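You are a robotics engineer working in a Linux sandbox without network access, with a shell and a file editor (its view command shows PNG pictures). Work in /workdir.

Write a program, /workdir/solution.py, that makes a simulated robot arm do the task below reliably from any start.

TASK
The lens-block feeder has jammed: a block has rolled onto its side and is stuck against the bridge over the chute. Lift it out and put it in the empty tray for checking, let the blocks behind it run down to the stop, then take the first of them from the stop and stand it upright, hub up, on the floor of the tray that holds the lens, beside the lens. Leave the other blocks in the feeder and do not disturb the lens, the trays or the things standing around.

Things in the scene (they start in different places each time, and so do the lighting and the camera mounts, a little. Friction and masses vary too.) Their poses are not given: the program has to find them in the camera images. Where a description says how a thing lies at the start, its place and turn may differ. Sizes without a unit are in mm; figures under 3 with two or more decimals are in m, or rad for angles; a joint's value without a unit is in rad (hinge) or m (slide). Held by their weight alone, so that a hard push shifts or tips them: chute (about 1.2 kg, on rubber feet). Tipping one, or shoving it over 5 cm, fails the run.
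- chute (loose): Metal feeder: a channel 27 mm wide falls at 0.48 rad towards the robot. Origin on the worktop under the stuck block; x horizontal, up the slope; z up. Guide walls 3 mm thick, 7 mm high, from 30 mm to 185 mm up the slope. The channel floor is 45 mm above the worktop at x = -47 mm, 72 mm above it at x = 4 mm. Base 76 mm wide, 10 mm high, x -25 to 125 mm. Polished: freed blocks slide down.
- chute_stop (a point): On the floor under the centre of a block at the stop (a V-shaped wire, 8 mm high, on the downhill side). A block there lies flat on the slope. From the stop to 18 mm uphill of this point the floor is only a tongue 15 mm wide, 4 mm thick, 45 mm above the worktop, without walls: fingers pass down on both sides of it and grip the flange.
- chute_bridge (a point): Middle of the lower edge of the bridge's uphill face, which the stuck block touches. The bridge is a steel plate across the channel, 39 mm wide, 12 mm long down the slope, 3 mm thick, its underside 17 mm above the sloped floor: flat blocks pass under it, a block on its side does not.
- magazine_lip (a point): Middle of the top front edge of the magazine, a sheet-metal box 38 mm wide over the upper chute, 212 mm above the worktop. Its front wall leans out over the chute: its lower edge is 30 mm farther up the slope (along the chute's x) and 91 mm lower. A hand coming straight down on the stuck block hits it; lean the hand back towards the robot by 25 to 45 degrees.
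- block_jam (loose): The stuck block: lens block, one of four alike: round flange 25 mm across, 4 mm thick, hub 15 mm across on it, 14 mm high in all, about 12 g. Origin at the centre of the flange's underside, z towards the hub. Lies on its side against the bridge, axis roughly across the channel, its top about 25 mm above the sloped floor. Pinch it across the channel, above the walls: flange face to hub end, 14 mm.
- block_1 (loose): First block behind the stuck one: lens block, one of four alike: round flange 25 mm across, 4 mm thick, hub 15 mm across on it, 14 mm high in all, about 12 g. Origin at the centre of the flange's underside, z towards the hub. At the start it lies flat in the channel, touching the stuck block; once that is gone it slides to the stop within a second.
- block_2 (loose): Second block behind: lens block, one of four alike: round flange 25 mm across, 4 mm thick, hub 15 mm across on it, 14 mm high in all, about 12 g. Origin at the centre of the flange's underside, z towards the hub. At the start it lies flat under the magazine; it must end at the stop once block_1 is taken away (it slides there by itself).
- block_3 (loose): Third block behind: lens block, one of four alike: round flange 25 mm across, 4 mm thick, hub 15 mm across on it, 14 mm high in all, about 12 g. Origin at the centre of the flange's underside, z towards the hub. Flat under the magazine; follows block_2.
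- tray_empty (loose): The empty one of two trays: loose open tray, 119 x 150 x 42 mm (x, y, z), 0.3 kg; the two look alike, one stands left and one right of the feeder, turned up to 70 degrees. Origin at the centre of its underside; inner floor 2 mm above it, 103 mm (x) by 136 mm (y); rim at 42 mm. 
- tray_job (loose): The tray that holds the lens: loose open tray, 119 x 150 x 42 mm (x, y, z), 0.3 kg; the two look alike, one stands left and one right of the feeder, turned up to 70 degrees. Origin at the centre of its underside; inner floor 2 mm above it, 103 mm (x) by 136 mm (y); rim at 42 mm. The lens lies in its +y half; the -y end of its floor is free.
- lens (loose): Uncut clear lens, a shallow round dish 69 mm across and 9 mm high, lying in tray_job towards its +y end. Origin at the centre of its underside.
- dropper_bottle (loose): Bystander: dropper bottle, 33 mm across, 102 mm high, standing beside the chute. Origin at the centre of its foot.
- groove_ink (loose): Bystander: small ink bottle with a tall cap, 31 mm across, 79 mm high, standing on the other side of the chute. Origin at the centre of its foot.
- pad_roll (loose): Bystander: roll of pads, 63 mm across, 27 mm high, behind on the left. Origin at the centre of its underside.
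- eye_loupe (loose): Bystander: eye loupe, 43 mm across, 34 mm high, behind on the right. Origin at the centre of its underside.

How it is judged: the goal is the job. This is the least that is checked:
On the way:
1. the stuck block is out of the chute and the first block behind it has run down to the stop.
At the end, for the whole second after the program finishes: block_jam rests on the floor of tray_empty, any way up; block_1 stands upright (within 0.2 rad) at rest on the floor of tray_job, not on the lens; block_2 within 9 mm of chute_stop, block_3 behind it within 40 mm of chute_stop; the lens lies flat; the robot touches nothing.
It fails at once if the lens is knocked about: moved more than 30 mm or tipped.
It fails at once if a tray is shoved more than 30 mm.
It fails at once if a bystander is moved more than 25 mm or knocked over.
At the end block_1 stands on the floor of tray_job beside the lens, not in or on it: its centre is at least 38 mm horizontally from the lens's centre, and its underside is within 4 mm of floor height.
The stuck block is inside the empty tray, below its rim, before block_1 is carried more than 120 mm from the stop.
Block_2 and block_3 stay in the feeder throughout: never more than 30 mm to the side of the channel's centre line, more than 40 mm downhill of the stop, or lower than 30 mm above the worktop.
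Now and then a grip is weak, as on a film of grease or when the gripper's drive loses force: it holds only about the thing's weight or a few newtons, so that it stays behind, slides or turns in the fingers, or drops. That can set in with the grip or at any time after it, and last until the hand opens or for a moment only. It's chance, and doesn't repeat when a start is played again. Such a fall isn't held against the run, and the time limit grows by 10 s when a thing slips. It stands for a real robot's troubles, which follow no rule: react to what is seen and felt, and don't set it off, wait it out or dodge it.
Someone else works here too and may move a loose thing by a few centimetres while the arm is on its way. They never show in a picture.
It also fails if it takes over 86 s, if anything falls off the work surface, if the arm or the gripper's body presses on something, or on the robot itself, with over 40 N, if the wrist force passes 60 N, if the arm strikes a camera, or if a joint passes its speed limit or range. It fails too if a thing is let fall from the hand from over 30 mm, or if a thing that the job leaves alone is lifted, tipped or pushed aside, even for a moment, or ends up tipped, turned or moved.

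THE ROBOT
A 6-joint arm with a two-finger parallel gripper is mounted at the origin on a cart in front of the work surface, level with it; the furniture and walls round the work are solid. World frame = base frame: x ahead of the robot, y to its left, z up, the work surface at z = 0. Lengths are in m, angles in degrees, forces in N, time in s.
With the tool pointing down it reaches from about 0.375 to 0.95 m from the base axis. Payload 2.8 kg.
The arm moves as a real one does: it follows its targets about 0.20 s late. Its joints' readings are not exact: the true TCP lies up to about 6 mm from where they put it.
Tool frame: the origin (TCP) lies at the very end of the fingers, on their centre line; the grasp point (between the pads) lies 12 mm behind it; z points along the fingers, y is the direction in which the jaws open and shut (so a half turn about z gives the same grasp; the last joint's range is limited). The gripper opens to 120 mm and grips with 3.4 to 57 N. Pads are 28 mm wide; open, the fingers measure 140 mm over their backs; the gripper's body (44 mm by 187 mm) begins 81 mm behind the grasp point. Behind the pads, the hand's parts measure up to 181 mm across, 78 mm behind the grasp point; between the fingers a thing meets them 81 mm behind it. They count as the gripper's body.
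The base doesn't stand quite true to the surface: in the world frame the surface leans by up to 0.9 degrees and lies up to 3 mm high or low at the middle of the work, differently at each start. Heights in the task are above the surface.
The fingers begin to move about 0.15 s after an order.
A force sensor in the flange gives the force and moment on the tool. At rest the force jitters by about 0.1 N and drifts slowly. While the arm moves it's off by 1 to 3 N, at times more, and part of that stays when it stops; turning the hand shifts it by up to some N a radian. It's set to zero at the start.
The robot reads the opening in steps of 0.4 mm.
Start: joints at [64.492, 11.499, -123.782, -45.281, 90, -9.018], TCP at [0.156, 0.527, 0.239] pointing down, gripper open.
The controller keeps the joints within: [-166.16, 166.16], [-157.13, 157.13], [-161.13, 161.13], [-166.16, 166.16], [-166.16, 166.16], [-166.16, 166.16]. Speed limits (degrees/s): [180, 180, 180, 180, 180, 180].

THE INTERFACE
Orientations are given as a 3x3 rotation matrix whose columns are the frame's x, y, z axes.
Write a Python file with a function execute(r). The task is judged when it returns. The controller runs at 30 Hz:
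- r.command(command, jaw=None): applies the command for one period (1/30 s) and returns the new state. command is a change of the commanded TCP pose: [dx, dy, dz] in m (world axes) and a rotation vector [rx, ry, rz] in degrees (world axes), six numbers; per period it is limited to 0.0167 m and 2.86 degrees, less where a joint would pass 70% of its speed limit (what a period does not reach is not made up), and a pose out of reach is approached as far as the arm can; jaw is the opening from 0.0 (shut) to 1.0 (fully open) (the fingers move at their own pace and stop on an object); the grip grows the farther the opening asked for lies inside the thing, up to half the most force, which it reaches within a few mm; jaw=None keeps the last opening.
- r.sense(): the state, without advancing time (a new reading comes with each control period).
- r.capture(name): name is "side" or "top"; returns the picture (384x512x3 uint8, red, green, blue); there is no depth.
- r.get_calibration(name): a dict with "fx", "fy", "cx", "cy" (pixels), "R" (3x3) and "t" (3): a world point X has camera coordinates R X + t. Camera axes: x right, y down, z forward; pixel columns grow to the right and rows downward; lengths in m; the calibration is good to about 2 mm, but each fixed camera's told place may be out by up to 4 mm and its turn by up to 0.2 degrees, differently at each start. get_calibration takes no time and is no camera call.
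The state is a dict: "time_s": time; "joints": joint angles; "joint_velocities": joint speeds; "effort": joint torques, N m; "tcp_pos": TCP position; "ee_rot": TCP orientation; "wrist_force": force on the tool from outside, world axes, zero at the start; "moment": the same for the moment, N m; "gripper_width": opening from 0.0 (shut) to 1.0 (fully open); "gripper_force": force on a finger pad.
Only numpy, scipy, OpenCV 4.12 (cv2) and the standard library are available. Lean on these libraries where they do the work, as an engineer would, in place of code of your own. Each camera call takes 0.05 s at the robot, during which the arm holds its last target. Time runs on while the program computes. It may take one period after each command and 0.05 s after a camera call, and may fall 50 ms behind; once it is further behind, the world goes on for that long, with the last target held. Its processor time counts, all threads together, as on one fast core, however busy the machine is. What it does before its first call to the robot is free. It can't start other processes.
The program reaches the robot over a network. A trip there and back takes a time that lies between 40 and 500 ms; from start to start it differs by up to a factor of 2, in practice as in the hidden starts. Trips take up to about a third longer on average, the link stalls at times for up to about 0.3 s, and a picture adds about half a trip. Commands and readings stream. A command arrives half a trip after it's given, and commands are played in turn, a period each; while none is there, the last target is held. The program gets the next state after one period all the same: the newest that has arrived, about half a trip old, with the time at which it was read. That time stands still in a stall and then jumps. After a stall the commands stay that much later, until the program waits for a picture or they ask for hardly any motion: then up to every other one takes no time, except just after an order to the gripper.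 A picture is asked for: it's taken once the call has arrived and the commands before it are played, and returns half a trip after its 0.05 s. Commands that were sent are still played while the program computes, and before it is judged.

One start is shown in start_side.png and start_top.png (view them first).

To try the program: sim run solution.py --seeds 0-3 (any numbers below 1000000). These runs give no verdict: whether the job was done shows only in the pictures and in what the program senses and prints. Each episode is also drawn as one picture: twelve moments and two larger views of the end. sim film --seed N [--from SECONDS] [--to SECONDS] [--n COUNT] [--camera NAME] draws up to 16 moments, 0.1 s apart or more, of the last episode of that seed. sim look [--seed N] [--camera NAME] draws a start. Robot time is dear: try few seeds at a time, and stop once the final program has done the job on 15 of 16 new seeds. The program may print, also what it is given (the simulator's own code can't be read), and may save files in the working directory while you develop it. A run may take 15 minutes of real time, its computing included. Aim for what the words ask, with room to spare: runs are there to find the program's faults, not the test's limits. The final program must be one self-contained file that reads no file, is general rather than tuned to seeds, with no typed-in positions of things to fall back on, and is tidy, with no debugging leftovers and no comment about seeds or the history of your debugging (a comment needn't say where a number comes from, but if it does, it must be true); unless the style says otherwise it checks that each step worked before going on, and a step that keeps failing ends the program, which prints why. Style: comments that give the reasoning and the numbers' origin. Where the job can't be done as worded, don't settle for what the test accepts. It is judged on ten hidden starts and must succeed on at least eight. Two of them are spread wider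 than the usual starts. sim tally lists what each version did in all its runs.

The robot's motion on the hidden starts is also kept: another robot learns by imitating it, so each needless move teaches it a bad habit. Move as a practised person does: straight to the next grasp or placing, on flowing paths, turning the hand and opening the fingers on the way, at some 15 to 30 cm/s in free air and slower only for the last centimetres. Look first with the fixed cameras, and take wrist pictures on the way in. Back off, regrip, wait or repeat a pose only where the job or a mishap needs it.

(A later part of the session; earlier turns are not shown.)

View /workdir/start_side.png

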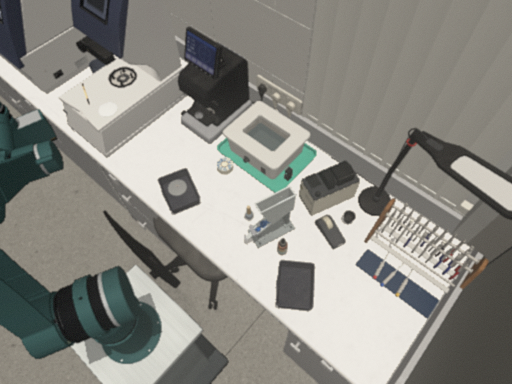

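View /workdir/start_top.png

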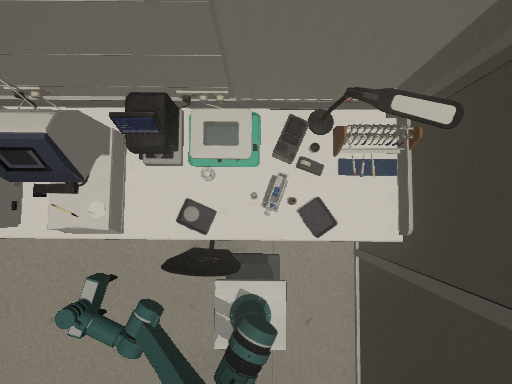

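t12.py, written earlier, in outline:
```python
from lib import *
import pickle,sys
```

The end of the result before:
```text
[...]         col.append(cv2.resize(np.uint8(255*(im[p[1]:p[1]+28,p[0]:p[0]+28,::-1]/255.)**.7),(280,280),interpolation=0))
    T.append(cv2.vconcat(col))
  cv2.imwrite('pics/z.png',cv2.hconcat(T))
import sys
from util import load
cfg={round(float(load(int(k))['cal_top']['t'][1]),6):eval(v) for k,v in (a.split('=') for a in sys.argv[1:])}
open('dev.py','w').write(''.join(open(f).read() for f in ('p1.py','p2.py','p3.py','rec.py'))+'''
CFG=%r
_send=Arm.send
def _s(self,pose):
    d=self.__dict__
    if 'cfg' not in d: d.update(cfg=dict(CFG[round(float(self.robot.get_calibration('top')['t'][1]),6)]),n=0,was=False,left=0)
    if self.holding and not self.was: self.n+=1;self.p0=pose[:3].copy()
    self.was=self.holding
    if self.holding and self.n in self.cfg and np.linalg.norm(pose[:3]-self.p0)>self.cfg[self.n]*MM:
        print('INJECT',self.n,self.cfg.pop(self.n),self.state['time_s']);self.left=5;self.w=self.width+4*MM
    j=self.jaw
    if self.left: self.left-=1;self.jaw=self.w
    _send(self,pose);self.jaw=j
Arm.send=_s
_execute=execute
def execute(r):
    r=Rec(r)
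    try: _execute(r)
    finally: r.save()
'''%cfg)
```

```bash
cd /workdir; sed -n 272,475p p3.py
```

```bash
cd /workdir; cat p1.py p2.py p3.py > lib.py; cat > t20.py <<'E'
import pickle,numpy as np,sys
from t12 import *
for f in ['i2_9','i2_13','i2_6','i2_16','i2_5']:
    d=pickle.load(open(f'data/{f}.pkl','rb'));L=d['log']
    F=np.array([l['wrist_force'] for l in L]);t=np.array([l['time_s'] for l in L]);n=np.linalg.norm(F,axis=1)
    k=n.argmax();print(f,t[k],F[k])
    C=np.cumsum([c[0][:3] for c in d['cmd']],axis=0)+forward(START_JOINTS)[0][-1]
    if f in('i2_9','i2_13'):
      for i in range(k-45,k+20,2): l=L[i];print('  ',round(t[i],2),C[i]*1e3,l['tcp_pos']*1e3,round(l['gripper_width']*120,1),round(d['cmd'][i][1]*120,1),round(l['gripper_force'],1),F[i])
E
python3 t20.py
```

```text
        self.below = 0.0    # how far the held block hangs below the fingertips
        self.lower = 0.0    # mm by which a missed try has lowered the pinch on the stuck block

    # ------------------------------------------------------------ getting about

    def over_chute(self, point, lean, roll=0.0):
        """Nominal hand pose at a point in chute coordinates, facing up the channel."""
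        pose = self.scene.chute.pose
        return np.r_[placed(pose, [point])[0], pose[2], lean, roll]

    def at_chute(self, point, lean):
        """The pose to command there, leaning less than asked if the joints do not allow it."""
        return eased(self.survey.for_arm(self.scene.chute.slot, self.over_chute(point, lean)))

    def setting_off_from(self):
        return self.exit[-1][0] if self.exit else self.arm.pose

    def travel(self, goal, settle=None):
        """Leaves by the pending exit, then takes the lowest arc to the goal that clears everything."""
        start, legs, self.exit = self.setting_off_from(), self.exit, []
        hand = hand_points(max(self.arm.jaw, self.arm.width), carrying=self.arm.holding)
        needed = min(18 * MM, self.scene.clearance([start, goal], hand).min() - 2 * MM)
        routes = [[]] + [[np.r_[via[:2], max(via[2], height), via[3:]]
                          for via in (start + share * (goal - start), goal + share * (start - goal))]
                         for height, share in ((0.11, 0.25), (0.14, 0.25), (0.14, 0.1), (0.16, 0.0), (0.25, 0.0))]
        for route in routes:
            corners = [start, *route, goal]
            poses = [within_reach(pose) for a, b in zip(corners, corners[1:]) for pose in np.linspace(a, b, 12)]
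            if self.scene.clearance(poses, hand).min() > needed:
                break
        self.arm.move(legs + [(pose, FREE_SPEED) for pose in corners[1:]], limit=9, settle=settle)

    def look_from_aside(self, points, names=CAMERAS):
        """Moves as little as will let the named cameras see the points, and looks."""
        start, options = self.setting_off_from(), []
        for swing, radius in product(np.arange(-0.7, 0.71, 0.1), (0.41, 0.47, max(0.41, np.hypot(*start[:2]) - 0.06))):
            azimuth = np.arctan2(start[1], start[0]) + swing
            pose = np.r_[radius * np.cos(azimuth), radius * np.sin(azimuth), 0.145, start[3] + swing, 0, 0]
            if reachable(pose) and self.scene.clearance([pose], hand_points(self.arm.jaw))[0] > 25 * MM:
                cost = np.linalg.norm(pose[:3] - start[:3])
                for name, weight in zip(names, (3, 0.8)):
                    view = self.scene.first[name]
                    hidden = np.float32(view.occlusion(inverse(pose), self.arm.jaw)[1])
                    cost += weight * view.sample(hidden, points).mean()
                options.append((cost, tuple(pose)))
        self.travel(np.array(min(options)[1]), settle=8 * MM)
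        views = self.arm.look(names)
        self.scene.update(views["top"])
        return views

    def check_on(self, name, names=("top",)):
        """A last look before reaching in, since things get moved while the arm is on its way."""
        views = self.arm.look(names)
        if name in self.scene.update(views["top"]):
            thing = self.scene.chute if name == "chute" else self.scene.trays[name]
            views = self.look_from_aside(around(thing.pose, 0.11), names)
            if name in self.scene.update(views["top"]):
                raise Failed(f"the {name if name == 'chute' else name + ' tray'} has been moved and cannot be found")
            if name == "chute":
                raise Mishap("the feeder has been moved")
        return views

    def best_pose(self, poses, opening, enough, least=1.5 * MM):
        """Of some nominal poses, the quickest to get to among those with `enough` room, else the
        roomiest; None if even that has less than `least`."""
        poses = [pose for pose in poses if reachable(pose, 3 * DEG) and reachable(raised(pose, 0.03))
                 and abs(pose[3] - np.arctan2(pose[1], pose[0])) < 130 * DEG]
        if not poses:
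            return None
        hand, now = hand_points(opening), self.setting_off_from()
        room = np.min([self.scene.clearance([raised(pose, h) for pose in poses], hand) for h in (0, 0.03)], axis=0)
        # A millimetre of room is worth 20 degrees of turning or 10 cm of travel.
        effort = [abs(pose[3] - now[3]) / (20 * DEG) + np.linalg.norm(pose[:2] - now[:2]) / 0.1 for pose in poses]
        best = np.argmax(np.where(room > least, np.minimum(room, enough) / MM - effort, -np.inf))
        return poses[best] if room[best] > least else None

    # ------------------------------------------------------------ grasping

    def pad_at(self, lean, lie, gap, start, through):
        """Nominal pose for the pinch, told by the tip edge of one pad (the lower, if the hand rolls).

        The edge lies `gap` mm from the hand's centre line, begins at s = start and passes through
        the point (s, y, n). The hand rolls 15 degrees towards the hub; more would put the lower
        finger's back on the wall.
        """
        roll = -lie * 15 * DEG
        along, across, _ = (SLOPE_ROT.T @ hand_rotation(0, lean, roll)).T
        tcp = np.array(through) + along * ((start - through[0]) / along[0] + 14) + (lie or -1) * gap * across
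        return self.over_chute(on_slope(*tcp), lean, roll)

    def pinch(self, lie):
        """The pose in which to close on the stuck block. Leaning past the slope lifts the pads'
        uphill ends away from the next block; joint 4 seldom allows more than 37 degrees."""
        def pose(lean):
            rise = np.tan(lean - SLOPE)
            start = 49.5 + 10 * rise    # 3.5 mm clear of the bridge, which ends at s = 46
            dip = max(0, -rise)         # with too little lean the uphill ends hang low instead
            if lie:     # midway between the wall (9.6 mm, rolled) and the hub's end (13.6 mm)
                nominal = self.pad_at(lean, lie, 7, start, (S_JAM, lie * 11, 11.6 + 10 * dip - self.lower))
            else:       # on the flange's rim, as deep as the 7 mm walls allow
                nominal = self.pad_at(lean, lie, 12, start, (start, -13.5, 8.5 + 28 * dip))
            return self.survey.for_arm(self.scene.chute.slot, nominal)
        return most_lean(pose, 37 * DEG)

    def touch_bridge(self, lie):
        """Comes in from the hover and lets one fingertip find the height of the bridge."""
        slot = self.scene.chute.slot

        def nominal(lean):
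            # The pad's rear corner lands mid-bridge; when rolled, 4.5 mm outside the pad's face.
            through = (40 if lean > SLOPE else 46, (lie or -1) * 15, 20 + 4.5 * np.tan(15 * DEG) * abs(lie))
            return self.pad_at(lean, lie, JAM_OPENING / MM / 2, 40, through)

        expected = most_lean(lambda lean: self.survey.for_arm(slot, nominal(lean)), 37 * DEG)
        touched = self.arm.land([(eased(raised(expected, 0.025)), 0.2)], expected)
        if touched is None:
            raise Mishap("the bridge was not where it was seen")
        normal = turn(2, expected[3]) @ SLOPE_ROT[:, 2]
        print('touch', round(normal @ (touched - expected[:3]) * 1e3, 1), 'lie', lie, 'lean', round(expected[4] / DEG), self.arm.state['time_s'])
        self.survey.add_touch(slot, nominal(expected[4]), touched, normal, 0.3 * MM)

    def take_jam(self):
        """Pinches the stuck block across the channel, from flange face to hub end.

        The 28 mm pads do not fit the 25 mm between the bridge and the next block's hub, and the
        tipped block's hub end is no higher than that hub. So the hand rolls with the block: one
        finger reaches down to the hub end, beside the next hub; the other stays above it, on the
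        flange. That leaves 2 mm either way in height, less than the cameras can tell, so the lower
        finger touches the bridge on its way in. A toppled block is taken by its flange's rim.
        """
        arm, scene = self.arm, self.scene
        arm.jaw = JAM_OPENING
        # From here both cameras see the hand, close to where it will grip, as well as the feeder.
        self.travel(self.at_chute((-0.06, 0, 0.15), 20 * DEG), settle=3 * MM)
        scene.measure_hand(self.check_on("chute", CAMERAS))
        lie = scene.lie
        self.touch_bridge(lie)
        uphill, _, normal = (turn(2, scene.chute.pose[2]) @ SLOPE_ROT).T
        goal = self.pinch(lie)
        arm.move([(eased(shifted(goal, 13.5 * MM * normal)), 0.035), (goal, 0.035)],
                 rounding=0.25, limit=20, settle=2 * MM)
        narrow, wide = (11.3 * MM, 16.5 * MM), (18.5 * MM, 26 * MM)
        if not arm.grip(*(narrow if lie else wide)) and arm.width > narrow[0]:
            # The opening shows that the block lies the other way.
            lie = 0 if lie else -1
            arm.set_jaw(JAM_OPENING, 0.15)
            goal = self.pinch(lie)
            arm.move([(goal, 0.02)], rounding=0.25, settle=1.5 * MM)
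            arm.grip(*(narrow if lie else wide))
        if not arm.holding:
            if lie and arm.width < narrow[0]:   # only the flange's top was caught
                self.lower = 1.5
            raise Mishap(f"the fingers closed to {arm.width / MM:.0f} mm on the stuck block")
        self.level, self.below = 0.0, (16 if lie else 7) * MM
        # The block's waist is under the bridge's edge, so it first backs the queue up a little.
        self.exit = [(shifted(goal, 4.5 * MM * uphill + 2.5 * MM * normal), 0.025),
                     (eased(shifted(goal, 8 * MM * uphill + 28 * MM * normal)), NEAR_SPEED),
                     (self.at_chute((-0.045, 0, 0.135), min(goal[4], 25 * DEG)), 0.18)]

    def go_before_stop(self):
        """Goes to where the top camera sees the stop just ahead of the fingers, and looks."""
        self.travel(self.at_chute((-0.08, 0, 0.115), 15 * DEG), settle=0.012)
        views = self.check_on("chute")
        self.scene.measure_hand(views)
        self.scene.measure_blocks(views, self.scene.chute, flat_blocks(S_STOP, 3))
        return views

    def take_from_stop(self):
        """Grips the flange of the block at the stop, square to the slope if the joints allow."""
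        def grasp(lean, above=0, uphill=0):
            # The tips pass 4 mm below the flange and stay 6 mm short of the wide floor.
            return self.at_chute(on_slope(S_STOP - 2.5 + uphill, 0, above - 4), lean)

        arm, goal = self.arm, grasp(SLOPE)
        lean = goal[4]
        arm.jaw = 37 * MM
        arm.move([(grasp(lean, 30, -3), 0.18), (grasp(lean, 10, -1), 0.07), (goal, 0.04)],
                 rounding=0.35, limit=5, settle=2.5 * MM)
        if not arm.grip(21 * MM, 27 * MM):
            raise Mishap(f"the fingers closed to {arm.width / MM:.0f} mm at the stop")
        self.level, self.below = lean - SLOPE, 0.0
        # Joint friction drags the hand 3 mm downhill as it sets off, so it aims uphill, off the wire.
        self.exit = [(grasp(lean, 3, 4), 0.025), (grasp(lean, 24, 2), NEAR_SPEED),
                     (self.at_chute((-0.07, 0, 0.095), lean - 8 * DEG), 0.18)]

    def loose_grasp(self, block, tilt):
        """Nominal pose, with the fingertips on the floor, and opening for a dropped block; or None.

        With a tilt, the jaws close across the flange and the hand leans that far towards the hub
        (any way, if the hub points down), so that leaning the other way rights the block.
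        """
        options = []
        for yaw in np.arange(-180, 180, 10) * DEG:
            if block.kind == "side" and abs(wrap(yaw - block.heading, np.pi if tilt else np.pi / 2)) > 11 * DEG:
                continue
            lean = -tilt if np.cos(yaw - block.heading) > 0 else tilt
            # Leaning, the tips stop past the block, so that the flange's middle is 7 mm inside the pads.
            for ahead in [11 * MM * np.sin(lean)] if tilt else (0, -6 * MM, 6 * MM):
                tips = block.spot + turn(2, yaw) @ (ahead, 0, 14 * MM * np.sin(tilt))
                options.append(np.r_[tips, yaw, lean, 0])
        # As a last resort the fingers may brush something, but not while leaning.
        for opening, least in [(38 * MM, 4 * MM), (31 * MM, 4 * MM if tilt else -2 * MM)]:
            pose = self.best_pose(options, opening, 8 * MM, least)
            if pose is not None:
```

```text
i2_9 28.7 [-46.7  -9.2  56.2]
   27.2 [474.4  88.7   3.1] [474.1  88.8   7.1] 38.1 38.0 0.0 [-3.6 -1.1 -0.4]
   27.27 [474.4  88.7   2.8] [474.2  88.8   5.2] 38.1 38.0 0.0 [-4.4 -1.1  0.5]
   27.33 [474.4  88.7   2.4] [474.4  88.8   4.2] 38.1 38.0 0.0 [-3.9 -0.8  0.5]
   27.4 [474.4  88.7   1.9] [474.5  88.7   3.8] 38.1 38.0 0.0 [-2.7 -0.7  0.4]
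   27.47 [474.4  88.7   1.4] [474.6  88.7   3.6] 38.1 38.0 0.0 [-2.3 -0.7  0.4]
   27.53 [474.4  88.7   1. ] [474.7  88.7   3.4] 38.1 38.0 0.0 [-3.  -0.7  0.6]
   27.6 [474.4  88.7   0.5] [474.6  88.7   3. ] 38.1 38.0 0.0 [-3.  -0.8  0.6]
   27.67 [474.4  88.7   0. ] [474.6  88.7   2.6] 38.1 38.0 0.0 [-3.  -0.6  0.6]
   27.72 [474.4  88.7  -0.4] [474.5  88.7   2.1] 38.1 38.0 0.0 [-3.2 -0.6 -0.1]
   27.79 [474.4  88.7  -0.9] [474.5  88.7   1.6] 38.1 38.0 0.0 [-2.9 -1.1 -0.3]
   27.87 [474.4  88.7  -1.4] [474.4  88.7   1. ] 38.1 38.0 0.0 [-3.3 -1.  -0.5]
   27.93 [474.4  88.7  -1.8] [474.4  88.7   0.5] 38.1 38.0 0.0 [-3.7 -1.4  0.1]
   28.0 [474.4  88.7  -2.3] [474.4  88.7   0. ] 38.1 38.0 0.0 [-4.  -1.1  0.1]
   28.06 [474.4  88.7  -2.8] [474.4  88.7  -0.4] 38.1 38.0 0.0 [-4.2 -1.  -0.3]
   28.13 [474.4  88.7  -3.2] [474.4  88.7  -0.9] 38.1 38.0 0.0 [-4.1 -1.2  0.3]
   28.2 [474.4  88.7  -3.7] [474.4  88.7  -1.4] 38.1 38.0 0.0 [-3.2 -0.9  0.1]
   28.27 [474.4  88.7   0.4] [474.4  88.7  -1.6] 38.1 38.0 1.8 [-5.2 -1.   4.2]
   28.33 [474.4  88.7   0.4] [474.4  88.7  -1.6] 38.1 32.5 5.7 [-8.8 -0.7 11.8]
   28.4 [474.4  88.7   0.4] [474.4  88.7  -1.6] 38.1 27.0 8.9 [-12.1  -0.6  18.3]
   28.47 [474.4  88.7   0.4] [474.4  88.7  -1.6] 38.1 21.5 10.6 [-13.6  -0.5  22. ]
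   28.53 [474.4  88.7   0.4] [474.5  88.7  -1.6] 38.1 16.0 10.4 [-13.7  -0.7  21.7]
   28.6 [474.4  88.7   0.4] [473.8  88.1  -1.8] 36.3 10.5 19.0 [-23.5  -1.9  34.9]
   28.67 [474.4  88.7   0.4] [472.1  86.6  -1.9] 31.8 5.0 26.1 [-39.6  -6.   48.7]
   28.73 [474.4  88.7   0.4] [470.5  85.2  -2. ] 26.5 5.0 18.9 [-35.5 -12.4  36.8]
   28.8 [474.4  88.7   0.4] [476.9  88.9  -0.8] 22.8 5.0 28.3 [ 1.3 -0.7  1.4]
   28.87 [474.4  88.7   0.4] [474.7  89.1  -1.8] 22.4 5.0 30.7 [-10.8  -0.1   9.9]
   28.93 [474.4  88.7   0.4] [475.6  88.9  -1.1] 22.4 5.0 28.3 [-2.9 -0.7  0.2]
   29.0 [474.4  88.7   0.4] [474.4  88.8  -1.5] 22.4 5.0 28.3 [-4.5 -1.5 -0.8]
   29.07 [474.4  88.7   0.5] [475.3  88.8  -0.8] 22.4 5.0 28.3 [-2.9 -0.9 -0. ]
   29.13 [474.4  88.7   1. ] [475.3  89.   -0.4] 22.4 5.0 28.3 [-2.6 -0.7 -0.8]
   29.2 [474.4  88.7   2.6] [475.5  88.8   0.1] 22.4 5.0 28.3 [-3.4 -0.6 -0.5]
   29.27 [474.4  88.7   5.7] [475.6  89.    0.4] 22.4 5.0 28.3 [-3.3 -0.5  0.2]
   29.33 [474.4  88.7  10.6] [475.8  88.8   0.6] 22.4 5.0 28.3 [-3.8 -1.1 -0.6]
i2_13 54.5583 [-19.9  -9.8  29.9]
   53.06 [385.9 214.1   8.2] [386.1 214.3  32.6] 38.1 38.0 0.0 [3.7 2.  0.2]
   53.12 [385.9 214.1   6.2] [385.9 214.2  24.8] 38.1 38.0 0.0 [3.6 1.5 0.6]
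   53.19 [385.9 214.1   5.3] [385.7 214.2  18.4] 38.1 38.0 0.0 [3.1 1.4 0.2]
   53.26 [385.9 214.1   5.1] [385.7 214.1  13.3] 38.1 38.0 0.0 [3.5 1.7 0. ]
   53.32 [385.9 214.1   5. ] [385.6 214.1   9.8] 38.1 38.0 0.0 [3.8 2.1 0.4]
   53.39 [385.9 214.1   5. ] [385.8 214.1   7.6] 38.1 38.0 0.0 [4.  2.1 0.6]
   53.46 [385.9 214.1   4.6] [385.9 214.1   6.4] 38.1 38.0 0.0 [4.4 0.9 0.6]
   53.52 [385.9 214.1   4.1] [386.  214.2   5.9] 38.1 38.0 0.0 [3.9 1.4 0.9]
   53.59 [385.9 214.1   3.6] [386.2 214.2   5.6] 38.1 38.0 0.0 [4.5 1.6 0.9]
   53.66 [385.9 214.1   3.2] [386.2 214.2   5.4] 38.1 38.0 0.0 [4.5 1.9 1.1]
   53.72 [385.9 214.1   2.7] [386.2 214.2   4.9] 38.1 38.0 0.0 [3.9 1.5 1.2]
   53.79 [385.9 214.1   2.2] [386.1 214.1   4.4] 38.1 38.0 0.0 [4.  1.7 0.8]
   53.86 [385.9 214.1   1.8] [386.1 214.1   3.9] 38.1 38.0 0.0 [4.3 1.7 0.5]
   53.92 [385.9 214.1   1.3] [386.  214.1   3.4] 38.1 38.0 0.0 [4.1 2.1 0.3]
   53.99 [385.9 214.1   0.8] [386.  214.1   2.9] 38.1 38.0 0.0 [4.6 1.4 0.3]
   54.06 [385.9 214.1   0.4] [386.  214.1   2.4] 38.1 38.0 0.0 [4.4 1.2 0.7]
   54.12 [385.9 214.1  -0.1] [386.  214.1   1.9] 38.1 38.0 0.0 [4.1 2.  0.4]
   54.19 [386.  214.1   3.8] [386.  214.1   1.8] 38.1 38.0 3.5 [0.5 1.1 7.2]
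   54.26 [386.  214.1   3.8] [386.  214.1   1.8] 38.1 32.5 6.2 [-1.1  0.  12.6]
   54.32 [386.  214.1   3.8] [386.  214.1   1.7] 38.1 27.0 9.0 [-3.1 -0.4 18.2]
   54.39 [386.  214.1   3.8] [386.  214.1   1.8] 38.1 21.5 8.7 [-3.1 -0.5 17.8]
   54.46 [386.  214.1   3.8] [385.6 213.8   1.8] 37.0 16.0 7.6 [-3.3 -1.1 16.6]
   54.52 [386.  214.1   3.8] [384.1 212.5   1.6] 32.9 10.5 9.1 [-12.9  -5.8  20.8]
   54.59 [386.  214.1   3.8] [383.8 211.8   1.5] 27.7 5.0 12.2 [-15.5  -9.4  24.7]
   54.66 [386.  214.1   3.8] [387.  214.    1.9] 22.8 5.0 28.6 [5.3 3.9 0.3]
   54.72 [386.  214.1   3.8] [385.8 213.3   1.9] 22.4 5.0 28.5 [2.  0.2 0.2]
   54.79 [386.  214.1   3.8] [386.3 213.5   2. ] 22.4 5.0 28.5 [ 4.   1.2 -0.4]
   54.86 [386.  214.1   3.8] [386.2 213.5   2.4] 22.4 5.0 28.5 [ 2.9  1.3 -0.1]
   54.92 [386.  214.1   3.8] [386.7 213.7   2.9] 22.4 5.0 28.5 [3.6 1.4 0.2]
   54.99 [386.  214.1   3.8] [386.7 213.8   3.3] 22.4 5.0 28.5 [2.9 1.4 0.6]
   55.06 [386.  214.1   4.4] [386.9 214.    3.6] 22.4 5.0 28.5 [3.6 1.4 0.5]
   55.12 [386.  214.1   5.9] [386.9 214.2   3.7] 22.4 5.0 28.5 [ 4.3  1.7 -0.2]
   55.19 [386.  214.1   9.1] [387.  214.2   3.9] 22.4 5.0 28.5 [ 4.   1.2 -0.3]
i2_6 29.775 [-5.9 -0.9 20.3]
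i2_16 28.8917 [-9.5  8.1 16.1]
i2_5 10.6333 [-14.4   3.5  19.2]
```

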